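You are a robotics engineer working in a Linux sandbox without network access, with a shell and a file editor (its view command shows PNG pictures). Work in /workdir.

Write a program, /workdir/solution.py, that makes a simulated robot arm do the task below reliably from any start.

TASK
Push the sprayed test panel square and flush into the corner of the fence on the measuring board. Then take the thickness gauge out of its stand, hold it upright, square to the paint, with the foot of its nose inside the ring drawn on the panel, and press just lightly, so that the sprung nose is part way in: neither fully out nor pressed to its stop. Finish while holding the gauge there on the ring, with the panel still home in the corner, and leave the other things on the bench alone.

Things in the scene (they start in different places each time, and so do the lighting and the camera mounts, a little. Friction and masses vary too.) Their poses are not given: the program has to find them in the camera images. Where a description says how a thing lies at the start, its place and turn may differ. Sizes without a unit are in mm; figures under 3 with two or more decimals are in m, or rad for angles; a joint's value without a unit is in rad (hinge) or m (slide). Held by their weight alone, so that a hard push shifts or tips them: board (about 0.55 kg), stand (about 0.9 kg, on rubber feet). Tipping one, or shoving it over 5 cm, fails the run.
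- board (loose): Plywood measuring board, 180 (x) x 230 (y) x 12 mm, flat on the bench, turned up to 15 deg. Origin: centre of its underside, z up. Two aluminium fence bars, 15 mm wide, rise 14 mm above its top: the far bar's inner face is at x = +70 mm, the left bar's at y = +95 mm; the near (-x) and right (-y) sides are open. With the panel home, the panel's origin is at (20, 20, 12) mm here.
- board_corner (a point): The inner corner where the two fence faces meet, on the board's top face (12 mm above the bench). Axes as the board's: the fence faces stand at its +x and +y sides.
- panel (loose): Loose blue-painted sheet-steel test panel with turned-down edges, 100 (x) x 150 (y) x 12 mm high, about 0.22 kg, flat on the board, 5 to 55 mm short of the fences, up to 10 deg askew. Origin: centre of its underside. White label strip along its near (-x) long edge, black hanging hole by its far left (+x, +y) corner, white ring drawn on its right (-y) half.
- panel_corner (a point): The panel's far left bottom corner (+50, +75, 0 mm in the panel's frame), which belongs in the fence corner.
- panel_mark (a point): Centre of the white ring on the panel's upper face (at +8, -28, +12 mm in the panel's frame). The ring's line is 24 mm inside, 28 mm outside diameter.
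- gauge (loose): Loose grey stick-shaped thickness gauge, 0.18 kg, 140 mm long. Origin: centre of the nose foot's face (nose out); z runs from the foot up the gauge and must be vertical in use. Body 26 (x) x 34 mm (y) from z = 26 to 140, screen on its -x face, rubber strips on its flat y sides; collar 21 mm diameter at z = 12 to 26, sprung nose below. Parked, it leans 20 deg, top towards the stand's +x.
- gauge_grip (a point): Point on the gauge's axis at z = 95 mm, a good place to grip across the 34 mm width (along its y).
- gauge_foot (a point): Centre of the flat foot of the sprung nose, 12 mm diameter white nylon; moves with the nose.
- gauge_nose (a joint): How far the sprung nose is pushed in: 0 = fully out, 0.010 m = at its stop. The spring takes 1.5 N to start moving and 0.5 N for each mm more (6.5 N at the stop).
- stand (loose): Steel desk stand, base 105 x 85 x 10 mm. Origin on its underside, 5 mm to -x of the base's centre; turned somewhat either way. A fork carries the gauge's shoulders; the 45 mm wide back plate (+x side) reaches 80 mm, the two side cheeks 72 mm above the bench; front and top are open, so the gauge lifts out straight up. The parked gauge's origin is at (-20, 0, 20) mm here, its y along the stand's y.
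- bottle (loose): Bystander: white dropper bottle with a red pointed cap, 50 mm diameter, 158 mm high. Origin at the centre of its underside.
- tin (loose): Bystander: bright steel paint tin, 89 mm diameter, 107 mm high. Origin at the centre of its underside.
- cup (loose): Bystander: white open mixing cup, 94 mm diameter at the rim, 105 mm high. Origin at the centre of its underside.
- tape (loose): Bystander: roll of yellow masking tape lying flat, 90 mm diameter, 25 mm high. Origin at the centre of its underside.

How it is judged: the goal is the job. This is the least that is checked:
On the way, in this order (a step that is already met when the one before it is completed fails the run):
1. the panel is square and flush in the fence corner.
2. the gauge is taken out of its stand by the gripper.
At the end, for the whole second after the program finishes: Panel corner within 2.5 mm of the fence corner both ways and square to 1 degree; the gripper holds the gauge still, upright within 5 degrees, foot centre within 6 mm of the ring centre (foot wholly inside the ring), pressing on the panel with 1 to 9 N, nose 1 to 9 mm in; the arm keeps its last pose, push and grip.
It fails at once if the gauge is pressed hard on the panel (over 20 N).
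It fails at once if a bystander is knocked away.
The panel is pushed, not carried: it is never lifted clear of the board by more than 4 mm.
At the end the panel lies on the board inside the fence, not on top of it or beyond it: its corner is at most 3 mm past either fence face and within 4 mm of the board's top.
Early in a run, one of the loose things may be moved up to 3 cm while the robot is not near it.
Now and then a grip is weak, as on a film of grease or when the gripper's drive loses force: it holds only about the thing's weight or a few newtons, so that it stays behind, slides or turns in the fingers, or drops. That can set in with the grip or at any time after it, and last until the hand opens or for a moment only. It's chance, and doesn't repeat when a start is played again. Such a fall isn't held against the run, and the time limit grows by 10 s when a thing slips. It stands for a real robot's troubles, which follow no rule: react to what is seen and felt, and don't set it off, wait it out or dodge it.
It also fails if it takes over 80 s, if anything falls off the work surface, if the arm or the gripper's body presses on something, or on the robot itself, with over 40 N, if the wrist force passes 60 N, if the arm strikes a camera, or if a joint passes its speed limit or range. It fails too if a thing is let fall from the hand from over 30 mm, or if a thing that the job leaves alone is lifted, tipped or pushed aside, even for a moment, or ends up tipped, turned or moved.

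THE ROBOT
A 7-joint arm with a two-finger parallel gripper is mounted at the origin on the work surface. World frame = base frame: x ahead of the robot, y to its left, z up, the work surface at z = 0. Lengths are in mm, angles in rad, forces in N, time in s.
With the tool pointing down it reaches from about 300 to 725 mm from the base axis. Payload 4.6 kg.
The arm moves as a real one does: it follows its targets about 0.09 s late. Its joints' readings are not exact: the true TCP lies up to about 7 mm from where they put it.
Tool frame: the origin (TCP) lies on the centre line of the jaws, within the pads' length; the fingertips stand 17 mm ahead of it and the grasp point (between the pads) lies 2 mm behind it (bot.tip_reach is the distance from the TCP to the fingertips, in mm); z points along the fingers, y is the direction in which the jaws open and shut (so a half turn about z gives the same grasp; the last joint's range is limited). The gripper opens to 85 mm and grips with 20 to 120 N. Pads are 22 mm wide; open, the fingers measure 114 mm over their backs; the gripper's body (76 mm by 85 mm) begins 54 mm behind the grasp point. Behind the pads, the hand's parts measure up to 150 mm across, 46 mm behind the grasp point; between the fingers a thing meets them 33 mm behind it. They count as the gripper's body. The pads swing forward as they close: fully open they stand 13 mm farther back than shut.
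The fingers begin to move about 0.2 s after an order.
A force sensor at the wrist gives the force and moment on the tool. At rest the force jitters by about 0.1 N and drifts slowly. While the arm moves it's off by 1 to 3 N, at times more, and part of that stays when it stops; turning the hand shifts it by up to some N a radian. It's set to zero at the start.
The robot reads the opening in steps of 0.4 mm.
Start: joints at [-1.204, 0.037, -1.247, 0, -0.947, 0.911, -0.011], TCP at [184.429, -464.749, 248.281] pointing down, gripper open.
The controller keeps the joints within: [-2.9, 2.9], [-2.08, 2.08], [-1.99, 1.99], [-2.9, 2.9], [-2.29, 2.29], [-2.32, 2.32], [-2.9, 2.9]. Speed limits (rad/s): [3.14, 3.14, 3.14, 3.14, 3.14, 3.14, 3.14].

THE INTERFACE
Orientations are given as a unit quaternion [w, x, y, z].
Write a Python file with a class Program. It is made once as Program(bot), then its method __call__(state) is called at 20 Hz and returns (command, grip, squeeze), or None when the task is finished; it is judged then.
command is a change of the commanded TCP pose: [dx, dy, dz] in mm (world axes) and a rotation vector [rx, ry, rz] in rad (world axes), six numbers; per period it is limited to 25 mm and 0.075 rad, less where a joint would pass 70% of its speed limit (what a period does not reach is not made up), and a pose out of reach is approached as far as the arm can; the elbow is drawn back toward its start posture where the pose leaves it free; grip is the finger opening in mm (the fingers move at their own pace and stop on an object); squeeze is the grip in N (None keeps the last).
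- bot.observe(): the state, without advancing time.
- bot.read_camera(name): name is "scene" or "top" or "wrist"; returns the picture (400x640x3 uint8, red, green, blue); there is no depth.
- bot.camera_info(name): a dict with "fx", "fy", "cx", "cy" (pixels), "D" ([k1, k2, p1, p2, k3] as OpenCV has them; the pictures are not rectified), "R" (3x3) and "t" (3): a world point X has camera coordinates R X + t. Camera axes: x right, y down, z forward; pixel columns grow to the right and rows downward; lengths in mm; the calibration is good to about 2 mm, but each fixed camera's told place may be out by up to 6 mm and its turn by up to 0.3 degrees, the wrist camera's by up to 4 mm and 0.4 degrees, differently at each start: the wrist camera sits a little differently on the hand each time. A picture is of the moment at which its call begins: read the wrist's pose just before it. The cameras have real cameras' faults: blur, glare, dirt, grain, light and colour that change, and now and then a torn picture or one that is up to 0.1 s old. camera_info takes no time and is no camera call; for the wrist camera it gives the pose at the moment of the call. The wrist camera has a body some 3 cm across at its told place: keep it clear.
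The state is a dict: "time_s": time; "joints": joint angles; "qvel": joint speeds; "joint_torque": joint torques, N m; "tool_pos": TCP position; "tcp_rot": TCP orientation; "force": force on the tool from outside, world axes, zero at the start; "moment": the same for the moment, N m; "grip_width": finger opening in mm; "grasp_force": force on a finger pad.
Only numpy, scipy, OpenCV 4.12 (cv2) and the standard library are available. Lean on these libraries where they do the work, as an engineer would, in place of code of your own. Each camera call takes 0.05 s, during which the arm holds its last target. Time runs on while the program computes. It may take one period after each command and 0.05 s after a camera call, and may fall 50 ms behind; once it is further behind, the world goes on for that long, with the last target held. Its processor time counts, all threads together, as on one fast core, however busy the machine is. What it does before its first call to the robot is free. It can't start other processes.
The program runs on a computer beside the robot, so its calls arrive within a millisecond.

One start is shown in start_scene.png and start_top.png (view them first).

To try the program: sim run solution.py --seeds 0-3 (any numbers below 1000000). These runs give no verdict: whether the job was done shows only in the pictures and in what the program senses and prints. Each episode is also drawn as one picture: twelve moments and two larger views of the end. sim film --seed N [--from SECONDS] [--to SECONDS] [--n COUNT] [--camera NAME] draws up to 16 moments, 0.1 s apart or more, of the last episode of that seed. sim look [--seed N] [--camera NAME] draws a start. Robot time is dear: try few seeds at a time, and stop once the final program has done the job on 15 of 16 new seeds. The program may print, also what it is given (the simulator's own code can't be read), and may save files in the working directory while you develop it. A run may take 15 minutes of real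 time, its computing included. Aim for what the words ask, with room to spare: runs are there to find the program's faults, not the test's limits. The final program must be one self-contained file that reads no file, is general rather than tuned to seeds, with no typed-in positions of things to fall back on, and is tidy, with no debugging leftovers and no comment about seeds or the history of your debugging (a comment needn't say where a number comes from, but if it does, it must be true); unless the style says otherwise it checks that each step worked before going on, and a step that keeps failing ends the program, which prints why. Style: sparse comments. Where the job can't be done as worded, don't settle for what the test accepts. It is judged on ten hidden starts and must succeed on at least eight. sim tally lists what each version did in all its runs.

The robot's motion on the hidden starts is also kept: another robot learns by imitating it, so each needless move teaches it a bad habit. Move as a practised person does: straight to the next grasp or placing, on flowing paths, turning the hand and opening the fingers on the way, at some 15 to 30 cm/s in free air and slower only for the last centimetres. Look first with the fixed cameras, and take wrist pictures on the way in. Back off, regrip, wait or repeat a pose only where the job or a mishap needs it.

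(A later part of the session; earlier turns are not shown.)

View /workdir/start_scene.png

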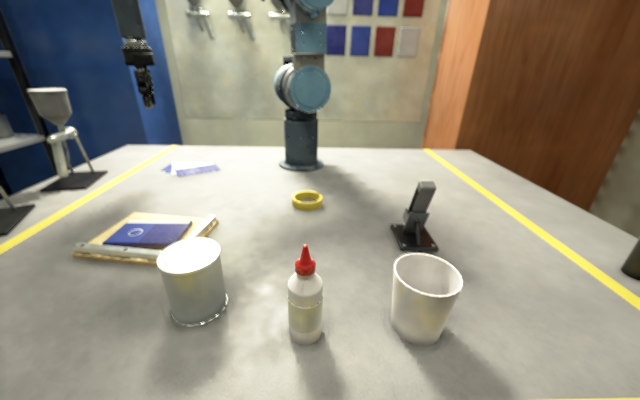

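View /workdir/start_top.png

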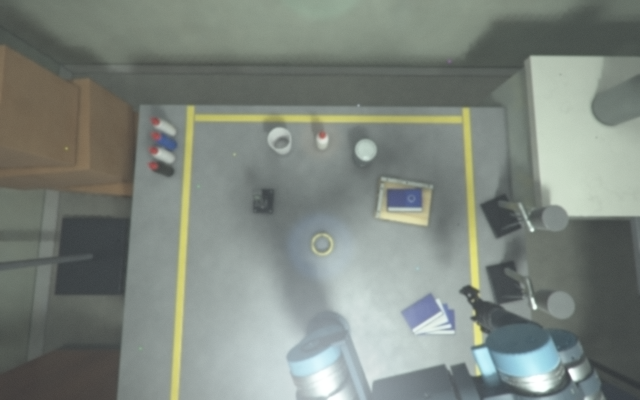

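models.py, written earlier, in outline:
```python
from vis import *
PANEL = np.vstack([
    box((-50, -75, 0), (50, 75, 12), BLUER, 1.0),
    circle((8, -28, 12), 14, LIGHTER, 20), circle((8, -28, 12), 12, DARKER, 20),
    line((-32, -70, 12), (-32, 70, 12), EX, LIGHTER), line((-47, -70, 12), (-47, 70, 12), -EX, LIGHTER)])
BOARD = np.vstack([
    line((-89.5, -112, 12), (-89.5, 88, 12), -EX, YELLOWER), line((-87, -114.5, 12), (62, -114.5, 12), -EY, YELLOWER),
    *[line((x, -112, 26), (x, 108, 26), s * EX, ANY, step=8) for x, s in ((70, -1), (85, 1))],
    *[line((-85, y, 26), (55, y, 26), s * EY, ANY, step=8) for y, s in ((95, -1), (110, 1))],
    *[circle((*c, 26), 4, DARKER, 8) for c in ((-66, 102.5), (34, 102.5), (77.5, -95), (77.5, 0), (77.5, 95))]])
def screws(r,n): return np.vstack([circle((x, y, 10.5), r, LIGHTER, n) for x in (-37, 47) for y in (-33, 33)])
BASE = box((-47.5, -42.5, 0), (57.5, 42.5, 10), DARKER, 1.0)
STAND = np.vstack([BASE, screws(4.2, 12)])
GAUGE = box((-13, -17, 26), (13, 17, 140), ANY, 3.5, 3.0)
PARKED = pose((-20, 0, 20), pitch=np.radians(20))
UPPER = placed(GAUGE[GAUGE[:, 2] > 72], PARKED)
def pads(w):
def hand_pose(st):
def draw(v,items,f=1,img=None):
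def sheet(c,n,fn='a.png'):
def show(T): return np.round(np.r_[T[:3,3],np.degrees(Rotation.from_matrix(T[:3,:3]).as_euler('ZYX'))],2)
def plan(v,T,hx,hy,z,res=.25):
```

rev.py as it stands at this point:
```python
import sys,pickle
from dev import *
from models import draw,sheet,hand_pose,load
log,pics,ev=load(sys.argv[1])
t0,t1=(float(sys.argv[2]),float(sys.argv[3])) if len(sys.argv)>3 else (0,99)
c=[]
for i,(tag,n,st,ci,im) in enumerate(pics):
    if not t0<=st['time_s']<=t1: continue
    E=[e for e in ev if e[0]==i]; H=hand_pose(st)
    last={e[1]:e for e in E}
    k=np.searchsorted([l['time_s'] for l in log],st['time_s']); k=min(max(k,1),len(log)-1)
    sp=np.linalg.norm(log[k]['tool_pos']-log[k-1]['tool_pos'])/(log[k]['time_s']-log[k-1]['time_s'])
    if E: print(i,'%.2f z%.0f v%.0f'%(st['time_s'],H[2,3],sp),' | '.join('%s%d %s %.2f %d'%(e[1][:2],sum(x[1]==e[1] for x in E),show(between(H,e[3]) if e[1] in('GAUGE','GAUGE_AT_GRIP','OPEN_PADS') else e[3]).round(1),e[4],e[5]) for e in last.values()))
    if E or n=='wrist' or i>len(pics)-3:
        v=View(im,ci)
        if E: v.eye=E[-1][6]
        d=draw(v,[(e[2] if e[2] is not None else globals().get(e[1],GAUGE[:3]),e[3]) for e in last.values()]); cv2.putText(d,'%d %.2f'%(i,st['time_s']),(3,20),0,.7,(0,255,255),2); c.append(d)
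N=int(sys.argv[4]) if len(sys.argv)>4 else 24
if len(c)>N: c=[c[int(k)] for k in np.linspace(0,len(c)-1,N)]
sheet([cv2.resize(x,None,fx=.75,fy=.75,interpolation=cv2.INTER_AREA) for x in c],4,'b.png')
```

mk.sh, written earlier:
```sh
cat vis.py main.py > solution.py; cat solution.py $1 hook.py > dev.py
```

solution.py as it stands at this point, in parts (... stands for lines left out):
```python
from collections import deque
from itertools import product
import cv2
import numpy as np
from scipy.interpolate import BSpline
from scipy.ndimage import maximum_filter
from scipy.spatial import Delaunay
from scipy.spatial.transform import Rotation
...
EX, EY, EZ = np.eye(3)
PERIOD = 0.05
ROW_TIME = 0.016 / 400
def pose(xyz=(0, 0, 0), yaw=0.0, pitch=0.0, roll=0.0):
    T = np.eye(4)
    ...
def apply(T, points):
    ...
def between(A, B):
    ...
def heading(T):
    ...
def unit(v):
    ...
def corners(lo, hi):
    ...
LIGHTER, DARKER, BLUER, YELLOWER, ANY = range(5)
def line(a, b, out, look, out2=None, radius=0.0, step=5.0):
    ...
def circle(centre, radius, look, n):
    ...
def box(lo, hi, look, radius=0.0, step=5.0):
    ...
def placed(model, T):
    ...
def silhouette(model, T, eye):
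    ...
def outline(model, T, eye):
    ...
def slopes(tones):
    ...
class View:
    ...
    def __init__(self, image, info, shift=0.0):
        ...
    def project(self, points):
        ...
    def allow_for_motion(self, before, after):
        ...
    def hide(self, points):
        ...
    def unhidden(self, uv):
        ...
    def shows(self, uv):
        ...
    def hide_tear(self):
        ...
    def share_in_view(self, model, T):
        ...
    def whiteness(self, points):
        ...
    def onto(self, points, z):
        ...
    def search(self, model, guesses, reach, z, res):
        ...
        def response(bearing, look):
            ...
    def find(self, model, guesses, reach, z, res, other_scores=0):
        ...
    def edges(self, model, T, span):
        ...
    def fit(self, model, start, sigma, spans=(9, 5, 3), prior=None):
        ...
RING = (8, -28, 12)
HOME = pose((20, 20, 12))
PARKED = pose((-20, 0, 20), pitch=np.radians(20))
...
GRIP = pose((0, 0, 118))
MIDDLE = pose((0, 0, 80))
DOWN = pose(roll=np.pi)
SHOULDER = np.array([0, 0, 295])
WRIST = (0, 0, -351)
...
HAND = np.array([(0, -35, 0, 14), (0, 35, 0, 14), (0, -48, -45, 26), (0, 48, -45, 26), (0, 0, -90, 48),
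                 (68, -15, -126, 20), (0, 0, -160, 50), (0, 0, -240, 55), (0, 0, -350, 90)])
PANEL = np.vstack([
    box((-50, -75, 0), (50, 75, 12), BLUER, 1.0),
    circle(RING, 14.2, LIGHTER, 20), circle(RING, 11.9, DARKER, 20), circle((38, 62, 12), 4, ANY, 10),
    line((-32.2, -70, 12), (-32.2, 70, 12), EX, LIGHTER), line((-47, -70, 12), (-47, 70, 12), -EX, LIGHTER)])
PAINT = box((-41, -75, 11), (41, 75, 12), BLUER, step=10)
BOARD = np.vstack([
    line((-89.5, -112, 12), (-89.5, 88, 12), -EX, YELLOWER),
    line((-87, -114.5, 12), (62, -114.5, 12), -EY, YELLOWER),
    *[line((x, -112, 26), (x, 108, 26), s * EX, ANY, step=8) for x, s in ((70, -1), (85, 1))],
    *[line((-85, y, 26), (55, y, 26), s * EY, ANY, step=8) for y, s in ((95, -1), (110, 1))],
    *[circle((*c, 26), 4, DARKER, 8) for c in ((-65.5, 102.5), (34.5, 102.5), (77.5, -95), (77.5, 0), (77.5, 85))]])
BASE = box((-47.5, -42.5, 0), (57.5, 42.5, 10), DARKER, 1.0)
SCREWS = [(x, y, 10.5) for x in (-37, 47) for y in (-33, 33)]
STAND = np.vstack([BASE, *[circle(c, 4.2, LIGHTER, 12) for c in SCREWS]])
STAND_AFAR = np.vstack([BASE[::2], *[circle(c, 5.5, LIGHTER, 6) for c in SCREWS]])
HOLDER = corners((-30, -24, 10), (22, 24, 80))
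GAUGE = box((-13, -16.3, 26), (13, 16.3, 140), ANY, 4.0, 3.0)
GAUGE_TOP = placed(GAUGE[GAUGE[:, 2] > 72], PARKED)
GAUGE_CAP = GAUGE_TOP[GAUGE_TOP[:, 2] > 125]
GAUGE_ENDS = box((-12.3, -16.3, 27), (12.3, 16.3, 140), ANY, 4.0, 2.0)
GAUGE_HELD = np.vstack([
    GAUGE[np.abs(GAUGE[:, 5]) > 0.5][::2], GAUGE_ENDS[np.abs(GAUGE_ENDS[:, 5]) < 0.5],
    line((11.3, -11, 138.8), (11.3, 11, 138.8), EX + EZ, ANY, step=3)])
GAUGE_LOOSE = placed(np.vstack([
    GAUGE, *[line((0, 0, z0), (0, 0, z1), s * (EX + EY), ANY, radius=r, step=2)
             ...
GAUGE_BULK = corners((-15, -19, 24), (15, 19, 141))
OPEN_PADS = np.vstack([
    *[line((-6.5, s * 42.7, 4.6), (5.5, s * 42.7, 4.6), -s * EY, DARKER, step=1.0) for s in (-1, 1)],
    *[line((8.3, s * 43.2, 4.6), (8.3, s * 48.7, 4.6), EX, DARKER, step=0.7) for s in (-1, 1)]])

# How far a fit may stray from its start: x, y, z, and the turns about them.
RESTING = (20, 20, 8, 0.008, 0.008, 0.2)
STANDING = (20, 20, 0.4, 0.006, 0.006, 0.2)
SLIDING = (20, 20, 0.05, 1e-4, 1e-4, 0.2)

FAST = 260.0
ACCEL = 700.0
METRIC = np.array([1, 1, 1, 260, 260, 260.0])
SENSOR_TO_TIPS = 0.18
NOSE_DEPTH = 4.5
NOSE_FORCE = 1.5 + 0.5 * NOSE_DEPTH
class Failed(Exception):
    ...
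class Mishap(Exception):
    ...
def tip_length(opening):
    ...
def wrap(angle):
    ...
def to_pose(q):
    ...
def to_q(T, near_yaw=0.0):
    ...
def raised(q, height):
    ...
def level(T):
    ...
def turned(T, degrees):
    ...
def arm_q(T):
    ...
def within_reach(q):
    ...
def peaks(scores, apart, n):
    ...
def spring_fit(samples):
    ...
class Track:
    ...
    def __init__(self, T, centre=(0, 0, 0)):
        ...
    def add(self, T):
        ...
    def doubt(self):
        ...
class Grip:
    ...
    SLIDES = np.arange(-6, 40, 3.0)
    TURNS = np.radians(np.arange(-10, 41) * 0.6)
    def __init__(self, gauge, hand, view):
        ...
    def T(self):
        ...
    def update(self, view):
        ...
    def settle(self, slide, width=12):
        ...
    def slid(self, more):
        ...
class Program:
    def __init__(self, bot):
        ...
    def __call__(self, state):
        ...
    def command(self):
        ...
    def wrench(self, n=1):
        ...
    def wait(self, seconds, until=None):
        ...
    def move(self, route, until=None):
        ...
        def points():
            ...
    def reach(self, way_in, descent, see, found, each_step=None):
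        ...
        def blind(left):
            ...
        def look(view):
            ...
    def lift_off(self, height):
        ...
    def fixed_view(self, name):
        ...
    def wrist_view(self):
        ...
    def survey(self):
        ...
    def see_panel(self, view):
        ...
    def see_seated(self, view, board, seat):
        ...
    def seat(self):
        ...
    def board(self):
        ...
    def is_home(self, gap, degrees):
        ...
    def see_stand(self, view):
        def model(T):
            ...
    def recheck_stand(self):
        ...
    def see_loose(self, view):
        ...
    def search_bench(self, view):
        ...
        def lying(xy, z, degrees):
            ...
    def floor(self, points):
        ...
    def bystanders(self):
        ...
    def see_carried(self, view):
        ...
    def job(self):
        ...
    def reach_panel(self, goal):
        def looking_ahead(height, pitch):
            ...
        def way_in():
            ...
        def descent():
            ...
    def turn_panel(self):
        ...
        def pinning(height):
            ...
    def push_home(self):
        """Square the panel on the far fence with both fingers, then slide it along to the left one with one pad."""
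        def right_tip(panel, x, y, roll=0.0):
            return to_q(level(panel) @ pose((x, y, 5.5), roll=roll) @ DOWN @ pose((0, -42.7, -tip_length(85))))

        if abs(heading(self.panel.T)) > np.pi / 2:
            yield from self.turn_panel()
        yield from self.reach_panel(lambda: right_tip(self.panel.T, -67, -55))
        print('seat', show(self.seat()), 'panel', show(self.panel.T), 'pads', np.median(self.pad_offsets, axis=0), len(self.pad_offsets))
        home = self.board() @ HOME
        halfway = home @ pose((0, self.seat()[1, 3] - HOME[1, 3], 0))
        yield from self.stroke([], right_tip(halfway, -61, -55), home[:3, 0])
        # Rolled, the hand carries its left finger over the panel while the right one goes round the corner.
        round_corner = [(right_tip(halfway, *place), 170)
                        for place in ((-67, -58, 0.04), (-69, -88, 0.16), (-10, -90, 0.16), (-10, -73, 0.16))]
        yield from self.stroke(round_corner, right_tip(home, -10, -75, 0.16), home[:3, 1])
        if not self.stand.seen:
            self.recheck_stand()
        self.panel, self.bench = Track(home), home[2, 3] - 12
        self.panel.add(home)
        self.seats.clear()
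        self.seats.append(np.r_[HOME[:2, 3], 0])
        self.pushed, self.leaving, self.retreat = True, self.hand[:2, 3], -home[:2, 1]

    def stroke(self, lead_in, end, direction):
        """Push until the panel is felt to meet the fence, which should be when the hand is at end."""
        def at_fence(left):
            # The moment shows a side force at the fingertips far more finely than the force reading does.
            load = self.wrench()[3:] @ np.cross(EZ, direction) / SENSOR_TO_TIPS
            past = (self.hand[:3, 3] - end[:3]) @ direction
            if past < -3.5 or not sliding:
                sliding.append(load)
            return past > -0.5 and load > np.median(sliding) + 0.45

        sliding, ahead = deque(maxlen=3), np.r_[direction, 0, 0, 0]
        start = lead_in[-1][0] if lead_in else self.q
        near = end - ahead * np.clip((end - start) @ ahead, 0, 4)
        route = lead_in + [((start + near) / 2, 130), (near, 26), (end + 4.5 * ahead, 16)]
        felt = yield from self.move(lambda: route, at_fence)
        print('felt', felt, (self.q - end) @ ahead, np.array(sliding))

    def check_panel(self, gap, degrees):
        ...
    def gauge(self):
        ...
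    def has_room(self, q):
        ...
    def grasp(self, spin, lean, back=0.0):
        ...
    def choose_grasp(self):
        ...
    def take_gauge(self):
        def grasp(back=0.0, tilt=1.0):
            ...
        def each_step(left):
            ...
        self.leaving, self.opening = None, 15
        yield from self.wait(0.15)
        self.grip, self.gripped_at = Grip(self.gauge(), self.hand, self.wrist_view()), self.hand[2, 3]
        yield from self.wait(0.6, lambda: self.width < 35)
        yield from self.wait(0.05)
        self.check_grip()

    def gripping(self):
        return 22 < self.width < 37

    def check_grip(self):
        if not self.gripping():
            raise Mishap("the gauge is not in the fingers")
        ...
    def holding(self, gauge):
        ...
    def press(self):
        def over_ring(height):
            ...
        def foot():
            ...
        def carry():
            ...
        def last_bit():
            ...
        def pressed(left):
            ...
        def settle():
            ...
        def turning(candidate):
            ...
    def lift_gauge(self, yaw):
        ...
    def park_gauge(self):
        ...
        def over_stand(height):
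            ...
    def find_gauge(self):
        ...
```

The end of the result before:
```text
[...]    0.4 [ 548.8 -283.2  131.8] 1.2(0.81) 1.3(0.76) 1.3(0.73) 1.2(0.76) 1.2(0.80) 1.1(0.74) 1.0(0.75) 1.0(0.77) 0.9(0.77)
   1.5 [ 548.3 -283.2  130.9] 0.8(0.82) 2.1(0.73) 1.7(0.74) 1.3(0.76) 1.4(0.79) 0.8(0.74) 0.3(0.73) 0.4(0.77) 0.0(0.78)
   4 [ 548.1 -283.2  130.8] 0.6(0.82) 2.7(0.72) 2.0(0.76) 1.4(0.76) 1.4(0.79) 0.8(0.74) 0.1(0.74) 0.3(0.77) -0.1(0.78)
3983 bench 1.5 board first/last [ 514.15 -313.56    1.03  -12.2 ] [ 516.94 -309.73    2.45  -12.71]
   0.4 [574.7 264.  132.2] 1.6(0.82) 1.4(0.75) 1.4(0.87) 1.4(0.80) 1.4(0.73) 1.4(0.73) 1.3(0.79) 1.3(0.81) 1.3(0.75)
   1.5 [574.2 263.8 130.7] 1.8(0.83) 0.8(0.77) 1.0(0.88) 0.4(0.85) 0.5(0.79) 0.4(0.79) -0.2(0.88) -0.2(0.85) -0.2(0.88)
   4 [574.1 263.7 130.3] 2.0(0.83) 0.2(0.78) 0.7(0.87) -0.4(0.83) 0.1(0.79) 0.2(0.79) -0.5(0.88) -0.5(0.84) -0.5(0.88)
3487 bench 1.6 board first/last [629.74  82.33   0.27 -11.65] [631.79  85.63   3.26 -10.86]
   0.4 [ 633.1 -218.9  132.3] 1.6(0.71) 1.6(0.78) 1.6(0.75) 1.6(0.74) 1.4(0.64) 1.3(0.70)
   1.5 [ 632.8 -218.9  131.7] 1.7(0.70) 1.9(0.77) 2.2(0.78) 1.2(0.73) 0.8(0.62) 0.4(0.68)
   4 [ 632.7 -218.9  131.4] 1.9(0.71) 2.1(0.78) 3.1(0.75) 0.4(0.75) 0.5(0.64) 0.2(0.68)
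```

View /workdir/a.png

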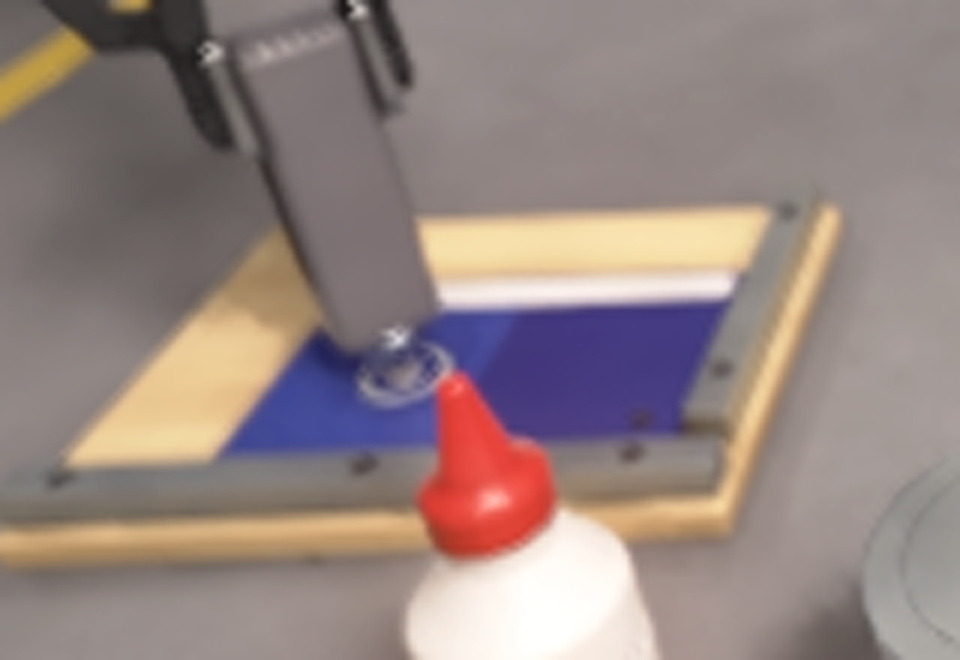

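```bash
cd /workdir && python - <<'EOF'
s=open('main.py').read()
def rep(a,b,n=1):
    global s
    assert s.count(a)==n,(a,s.count(a))
    s=s.replace(a,b)
rep("STANDING = (20, 20, 0.4,","STANDING = (20, 20, 1.5,")
rep('''        round_corner = [(right_tip(halfway, *place), 170)
                        for place in ((-67, -58, 0.04), (-69, -88, 0.16), (-10, -90, 0.16), (-10, -73, 0.16))]
''','''        round_corner = [(right_tip(halfway, x, y, roll), speed) for x, y, roll, speed in (
            (-67, -58, 0.04, 170), (-69, -88, 0.16, 170), (-10, -90, 0.16, 100), (-10, -73, 0.16, 40))]
''')
rep("route = lead_in + [((start + near) / 2, 130), (near, 26), (end + 4.5 * ahead, 16)]","route = lead_in + [((start + near) / 2, 100), (near, 28), (end + 4.5 * ahead, 18)]")
open('main.py','w').write(s)
EOF
cat > x_drop.py <<'EOF'


import os
_Q=Program
class Program(_Q):
    """dev only: lose the gauge once, at a chosen point of the carry"""
    def __init__(s,bot):
        _Q.__init__(s,bot); s.t_grip=None; s.done=False
        s.key=int(abs(bot.camera_info('top')['t'][0])*100)
        import json; s.cfg=json.load(open('/workdir/x.json'))
        s.cfg=s.cfg.get(str(s.key),s.cfg['default'])
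    def __call__(s,st):
        r=_Q.__call__(s,st)
        if r is None: return r
        if s.t_grip is None and s.grip and s.width<35: s.t_grip=s.time
        if s.t_grip is not None:
            a,b,op=s.cfg
            if a<=s.time-s.t_grip<a+b:
                if not s.done: print('emulated loss at',s.time,s.hand[:3,3]); s.done=True
                st_open=op
                return r[0],op,20
        return r
EOF
grep -n "def gripping" -A3 main.py; echo '{"default":[1.3,0.2,38],"3242":[0.0,0.4,37],"4922":[1.5,0.2,38],"3983":[2.4,0.2,38]}' > x.json; sh mk.sh x_drop.py; sim run dev.py --seeds 0,17,18
```

```text
689:    def gripping(self):
690-        return 22 < self.width < 37
691-
692-    def check_grip(self):
seed 0: ran (19.83 s, 0.38 s of it while the program computed)
  peaks (forces smoothed over 0.04 s; joint_speed as a share of its limit): {'wrist_N': 9.02, 'joint_speed': 0.4}
  printed:
    /workdir/d/r_3242
    seat [ 1.54 -1.62 12.    6.89  0.    0.  ] panel [552.72 158.71  14.27  -6.7   -0.12   0.54] pads [-2.37  1.84 -0.61] 7
    felt True 3.0588744404558206 [1.73 1.79 1.76]
    felt True 1.7874440230307662 [2.22 1.96 2.  ]
    recheck 0.3630665 0.24686499 [ 532. -144.    0.   -8.    0.    0.] [ 532. -144.    0.   -8.    0.    0.]
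    lean 0.0 0.0 seats [20. 20.  0.]
    emulated loss at 10.4083 [ 553.19 -144.35  128.74]
    At 11.3 s the gauge is not in the fingers.
    parked? (np.float32(0.62636584), np.float32(0.6780392))
    lean 0.0 0.0 seats [20. 20.  0.]
    seats [20.54 22.42 -0.   20.4  20.62 -0.   20.3  20.41 -0.  ] grip (2, np.int64(9)) (2, 10) False
    press -1.5 4.0616423393738295 [ 0.49  0.04 -6.28] 0.04387631587778169
seed 17: ran (20.05 s, 0.6 s of it while the program computed)
  peaks (forces smoothed over 0.04 s; joint_speed as a share of its limit): {'wrist_N': 3.87, 'joint_speed': 0.36}
  printed:
    /workdir/d/r_4922
    seat [-19.24 -17.31  12.    -7.99   0.     0.  ] panel [486.64 263.91  14.21 -12.01  -0.31   0.66] pads [ 2.62  0.   -2.28] 7
    felt True 3.0226132807445154 [0.41 0.48 0.61]
    felt True 4.434953914907202 [2.42 2.62 2.93]
    recheck 0.42372894 0.33458582 [ 512. -272.    0.   -8.    0.    0.] [ 516. -272.    0.   -8.    0.    0.]
    lean 0.0 0.0 seats [20.07 20.25 -0.   20.07 20.21  0.   20.02 20.6   0.  ]
    emulated loss at 13.9167 [ 527.67 -134.52  237.5 ]
    At 14.2 s the gauge is not in the fingers.
    obstacles [[ 528.38 -280.32   32.     80.  ]
     [ 380.     32.     47.    107.  ]
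     [ 760.   -200.     47.    107.  ]
     [ 372.     28.     45.     25.  ]
     [ 770.     10.     25.    158.  ]]
    search [(0.3, array([575.3 ,  84.65,  14.23])), (0.17, array([571.35,  42.35,  16.93])), (0.23, array([574.41,  72.34,  14.81])), (0.37, array([ 536.73, -251.91,   22.97])), (0.37, array([ 536.75, -251.88,   23.06])), (0.24, array([569.82,  25.99,  12.82]))]
    search [(0.17, array([408.79,  37.24,  12.67])), (0.27, array([333.8 ,   0.02,  17.08])), (0.16, array([361.02,  53.55,  17.37])), (0.17, array([404.88, -22.7 ,  17.25])), (0.18, array([390.6 ,  46.27,  12.37])), (0.2, array([430.59,   7.01,  16.59]))]
    search [(0.38, array([ 525.25, -245.33,   25.33])), (0.32, array([ 559.12, -255.23,   22.8 ])), (0.14, array([571.88,  39.07,  13.37])), (0.3, array([ 574.58, -258.4 ,   22.94])), (0.13, array([576.99,  44.67,  17.17])), (0.23, array([615.28,  37.86,  11.72]))]
    Giving up: the gauge was dropped and cannot be found
seed 18: ran (24.48 s, 1.18 s of it while the program computed)
  peaks (forces smoothed over 0.04 s; joint_speed as a share of its limit): {'wrist_N': 6.24, 'joint_speed': 0.53}
  printed:
    /workdir/d/r_3983
    seat [-16.71 -15.51  12.     8.1    0.     0.  ] panel [ 493.48 -324.01   14.21   -4.19   -0.33    0.08] pads [-2.17  1.15 -2.3 ] 7
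    felt True 2.2930590378808637 [0.97 0.92 0.96]
    felt True 2.194864296428167 [2.05 2.16 2.31]
    recheck 0.43767604 0.43639132 [552. 256.   0.  16.   0.   0.] [548. 256.   0.  16.   0.   0.]
    lean 4.0 0.0 seats [19.9  20.02 -0.01 19.72 20.09 -0.01 19.74 19.97 -0.  ]
    emulated loss at 13.4083 [ 543.15 -149.7   233.86]
    At 13.7 s the gauge is not in the fingers.
    obstacles [[555.18 256.23  32.    80.  ]
     [340.    -8.    47.   107.  ]
     [768.   160.    47.   107.  ]
     [336.   -12.    45.    25.  ]
     [755.    55.    25.   158.  ]]
    search [(0.36, array([ 537.77, -202.29,   41.57])), (0.36, array([ 537.77, -202.29,   41.57])), (0.41, array([ 431.64, -262.36,   14.44])), (0.45, array([ 604.97, -295.17,   28.86])), (0.46, array([ 605.  , -295.24,   28.6 ])), (0.41, array([ 431.83, -262.28,   14.81]))]
    lean -58.00000000000001 90.0 seats [19.72 20.09 -0.01 19.74 19.97 -0.   19.9  19.48 -0.  ]
    At 19.1 s the gauge is not in the fingers.
    obstacles [[555.18 256.23  32.    80.  ]
     [340.    -8.    47.   107.  ]
     [768.   160.    47.   107.  ]
     [336.   -12.    45.    25.  ]
     [755.    55.    25.   158.  ]]
    search [(0.4, array([ 561.25, -221.97,   41.73])), (0.47, array([ 625.48, -287.62,   39.88])), (0.4, array([ 542.57, -222.72,   43.99])), (0.54, array([ 602.07, -294.82,   27.24])), (0.61, array([ 594.03, -322.85,   15.91])), (0.6, array([ 597.61, -317.51,   27.94]))]
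    Giving up: the gauge is where the hand cannot take it
seed 0 drawn, picture: /workdir/pics/film_59_0.png
seed 17 drawn, picture: /workdir/pics/film_59_17.png
seed 18 drawn, picture: /workdir/pics/film_59_18.png
3 run
```

```bash
cd /workdir && python - <<'EOF'
from models import *
c=[]
for n,t0 in (('4922',13.9),('3983',13.4)):
    log,pics,ev=load(n)
    L=[x for x in pics if x[2]['time_s']>t0]; 
    L=L[:7]+L[-1:] if n=='4922' else L[:4]+L[8:9]+L[-4:-3]+L[-2:]
    for x in L:
        im=x[4][...,::-1].copy(); cv2.putText(im,'%s %.2f'%(n,x[2]['time_s']),(3,20),0,.7,(0,255,255),2); c.append(cv2.resize(im,None,fx=.75,fy=.75))
sheet(c,4,'b.png')
EOF
python rev.py 3242 6.5 9 8 | cut -c1-160; python - <<'EOF'
from models import *
c=[]
for n,t0 in (('4922',13.9),('3983',13.4)):
    log,pics,ev=load(n)
    L=[x for x in pics if x[2]['time_s']>t0]; 
    L=L[:7]+L[-1:] if n=='4922' else L[:4]+L[8:9]+L[-4:-3]+L[-2:]
    for x in L:
        im=x[4][...,::-1].copy(); cv2.putText(im,'%s %.2f'%(n,x[2]['time_s']),(3,20),0,.7,(0,255,255),2); c.append(cv2.resize(im,None,fx=.75,fy=.75))
sheet(c,4,'a.png')
EOF
```

View /workdir/a.png

View /workdir/b.png

```text
19 8.26 z224 v241 ot2 [581.  177.4  18.9 -13.3  -0.   -0.1] 0.53 17 | BO1 [556.8 162.2   6.9 -13.2  -0.   -0.1] 0.76 75 | PA1 [579.9 178.8  16.  -13.3   0.    0
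23 8.86 z235 v231 ot1 [ 535.2 -141.6    3.2   -5.1   -0.1    0.4] 0.75 117
```

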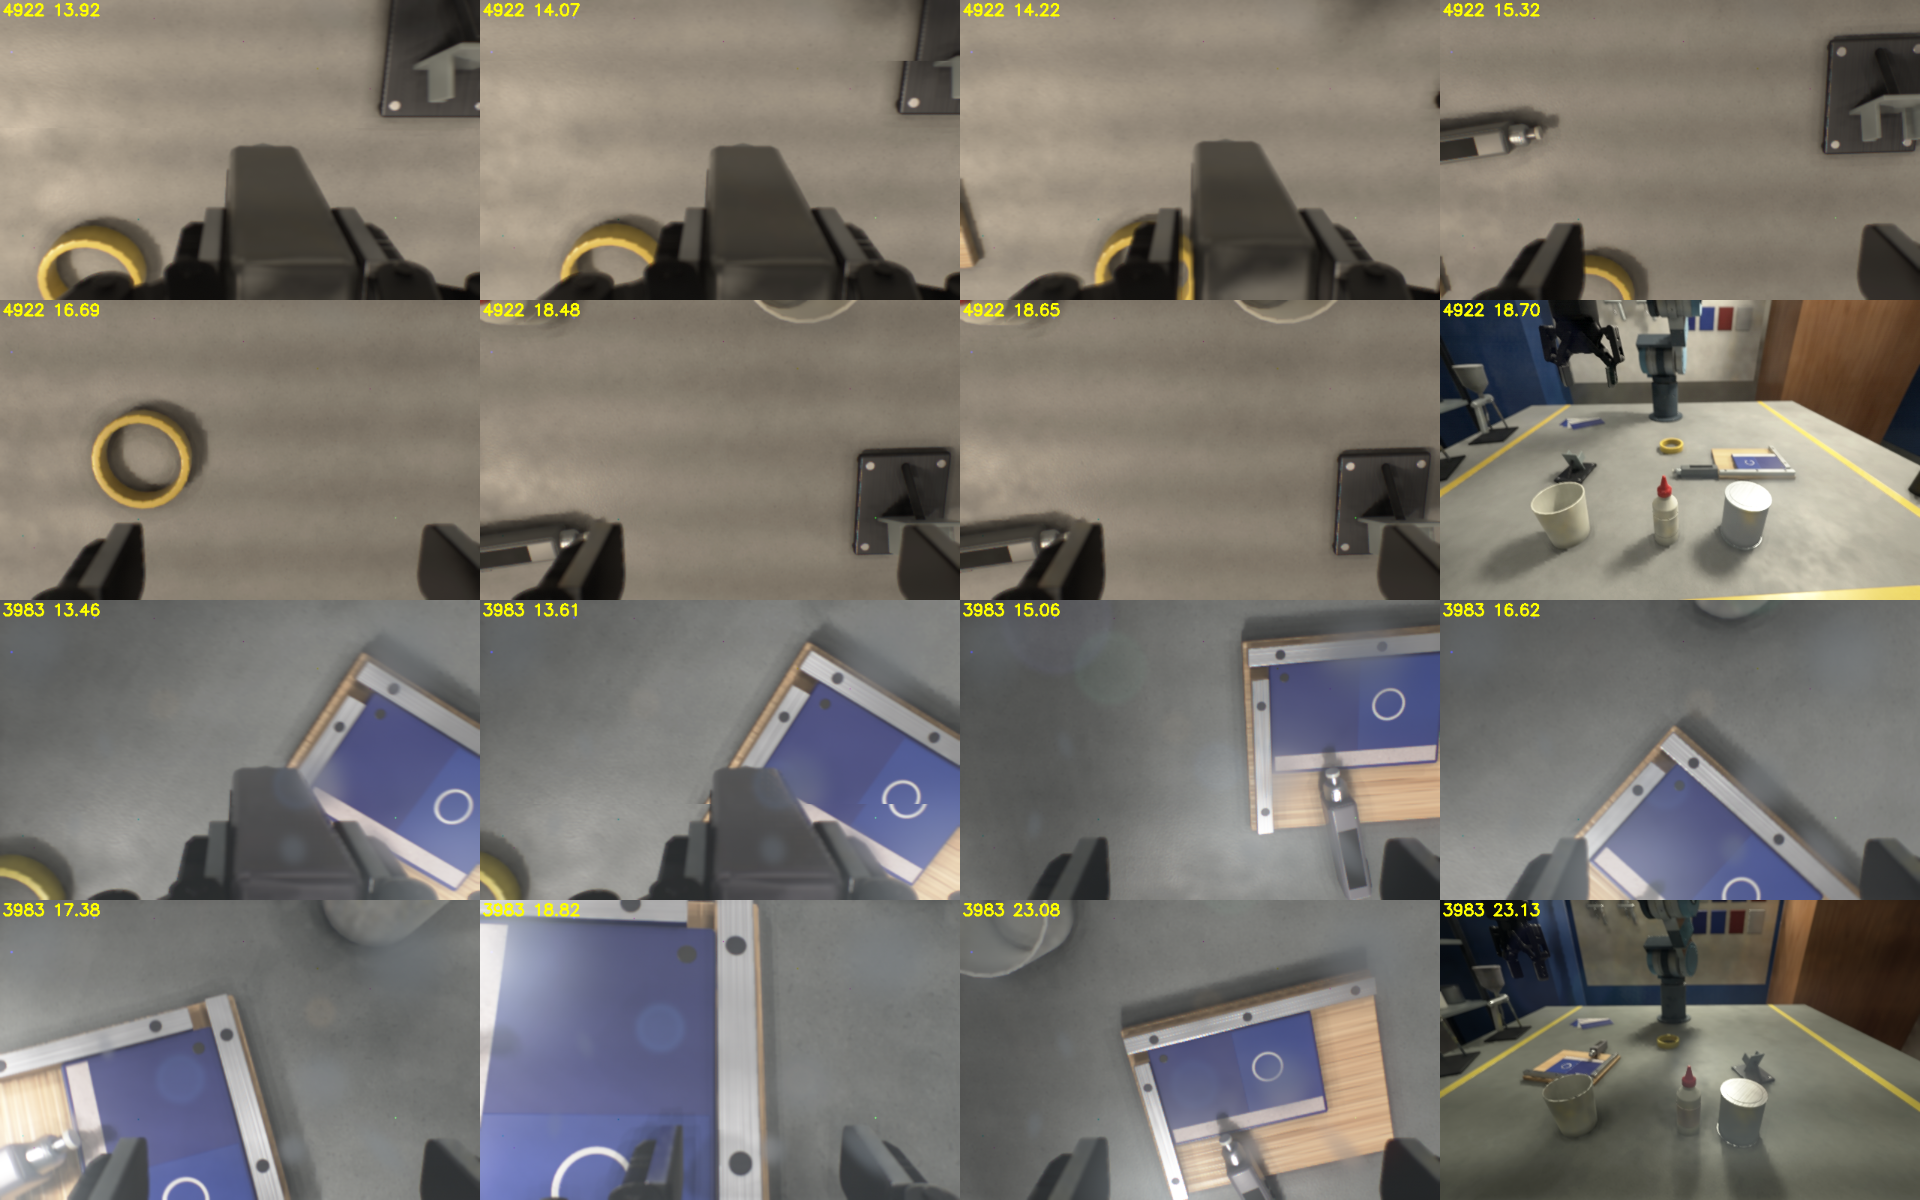

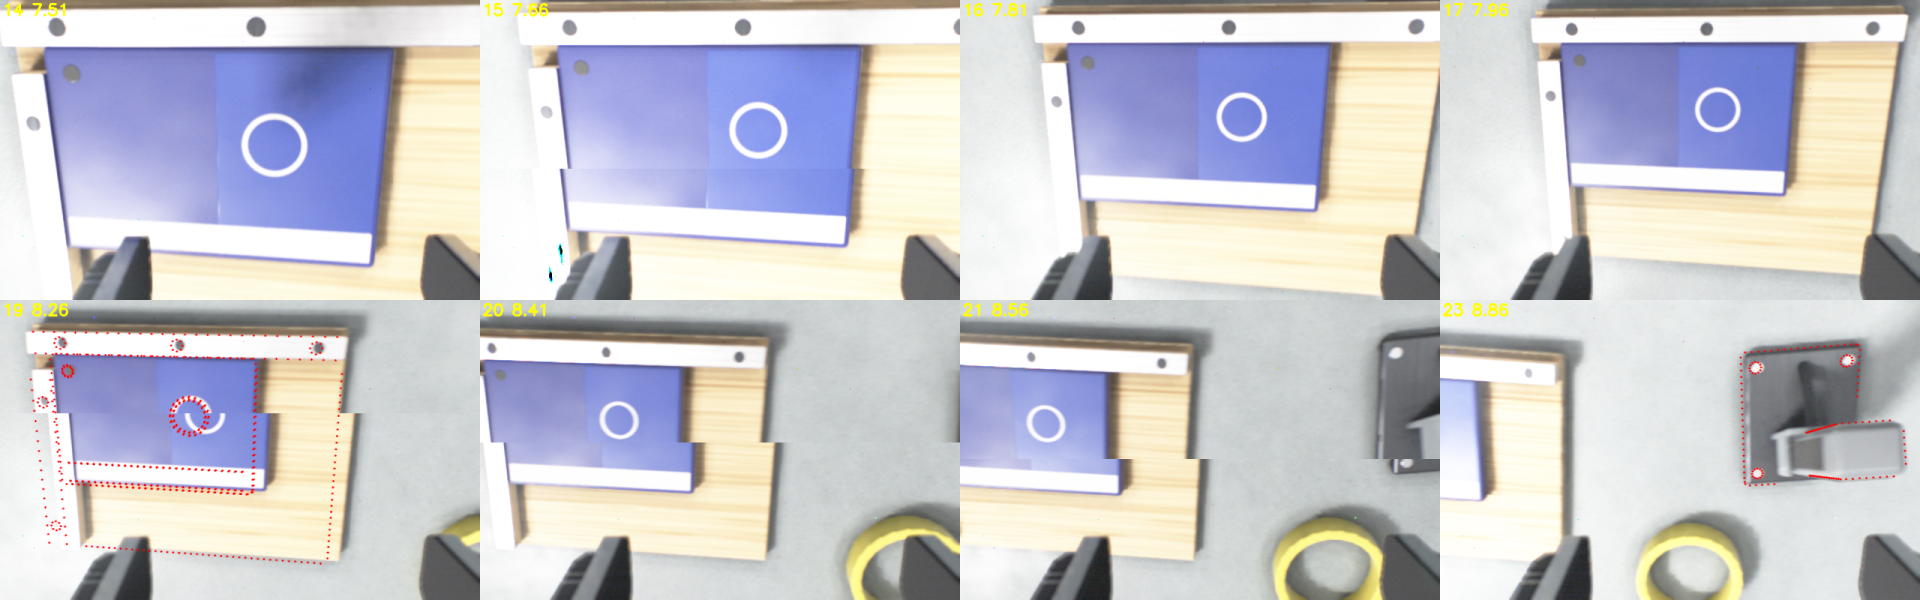

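```bash
cd /workdir && cat > t14.py <<'EOF'
import glob,numpy as np,cv2,pickle
from models import *
def old(im):
    step=np.abs(np.diff(cv2.blur(im[...,1].astype(np.float32),(9,1)),axis=0))
    j=np.maximum(step[1:-1]-step[:-2]-step[2:],0).mean(1); return j.max()/(0.3+4*np.sort(j)[-4]),j.argmax()
def new(im):
    g=im[...,1].astype(np.float32)
    step=np.abs(np.diff(cv2.blur(g,(7,1))-cv2.blur(g,(41,1)),axis=0))
    j=np.maximum(step[1:-1]-1.5*(step[:-2]+step[2:]),0).mean(1); return j.max()/(0.08+4*np.sort(j)[-4]),j.argmax()
if __name__=='__main__':
    R=[]
    for f in sorted(glob.glob('d/r_*')):
        try: log,pics,ev=load(f)
        except Exception: continue
        for i,x in enumerate(pics):
            if x[1]=='wrist': R.append((f,i,*old(x[4]),*new(x[4])))
    pickle.dump(R,open('tears.pkl','wb'))
    A=np.array([r[2:] for r in R]); o,n=A[:,0]>1,A[:,2]>1; same=abs(A[:,1]-A[:,3])<=1
    print(len(A),'both',(o&n&same).sum(),'diffrow',(o&n&~same).sum(),'old only',(o&~n).sum(),'new only',(n&~o).sum())
    print(np.histogram(A[o&n&same,1],np.arange(0,401,25))[0]); print(np.histogram(A[o&~n,1],np.arange(0,401,25))[0]); print(np.histogram(A[n&~o,3],np.arange(0,401,25))[0])
    for r in R:
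        if r[0]=='d/r_3242' and 13<r[1]<24: print(r)
EOF
python t14.py
```

```text
1472 both 275 diffrow 1 old only 22 new only 12
[ 0  0  0 25 28 31 26 23 37 31 27 29 18  0  0  0]
[0 0 4 1 2 2 6 1 3 2 1 0 0 0 0 0]
[0 0 0 0 4 0 1 0 2 1 0 3 1 0 0 0]
('d/r_3242', 14, np.float32(1.731983), np.int64(61), np.float32(0.6341382), np.int64(60))
('d/r_3242', 15, np.float32(5.2034445), np.int64(58), np.float32(1.8747642), np.int64(223))
('d/r_3242', 16, np.float32(5.662577), np.int64(55), np.float32(0.6099137), np.int64(55))
('d/r_3242', 17, np.float32(3.476894), np.int64(55), np.float32(0.31910238), np.int64(55))
('d/r_3242', 18, np.float32(4.0598645), np.int64(62), np.float32(0.30885363), np.int64(61))
('d/r_3242', 19, np.float32(2.2053132), np.int64(149), np.float32(11.119998), np.int64(149))
('d/r_3242', 20, np.float32(1.9102771), np.int64(188), np.float32(9.477842), np.int64(188))
('d/r_3242', 21, np.float32(3.6694827), np.int64(210), np.float32(10.694339), np.int64(210))
('d/r_3242', 22, np.float32(4.2858577), np.int64(134), np.float32(14.001267), np.int64(134))
('d/r_3242', 23, np.float32(0.33197582), np.int64(104), np.float32(0.569341), np.int64(106))
```

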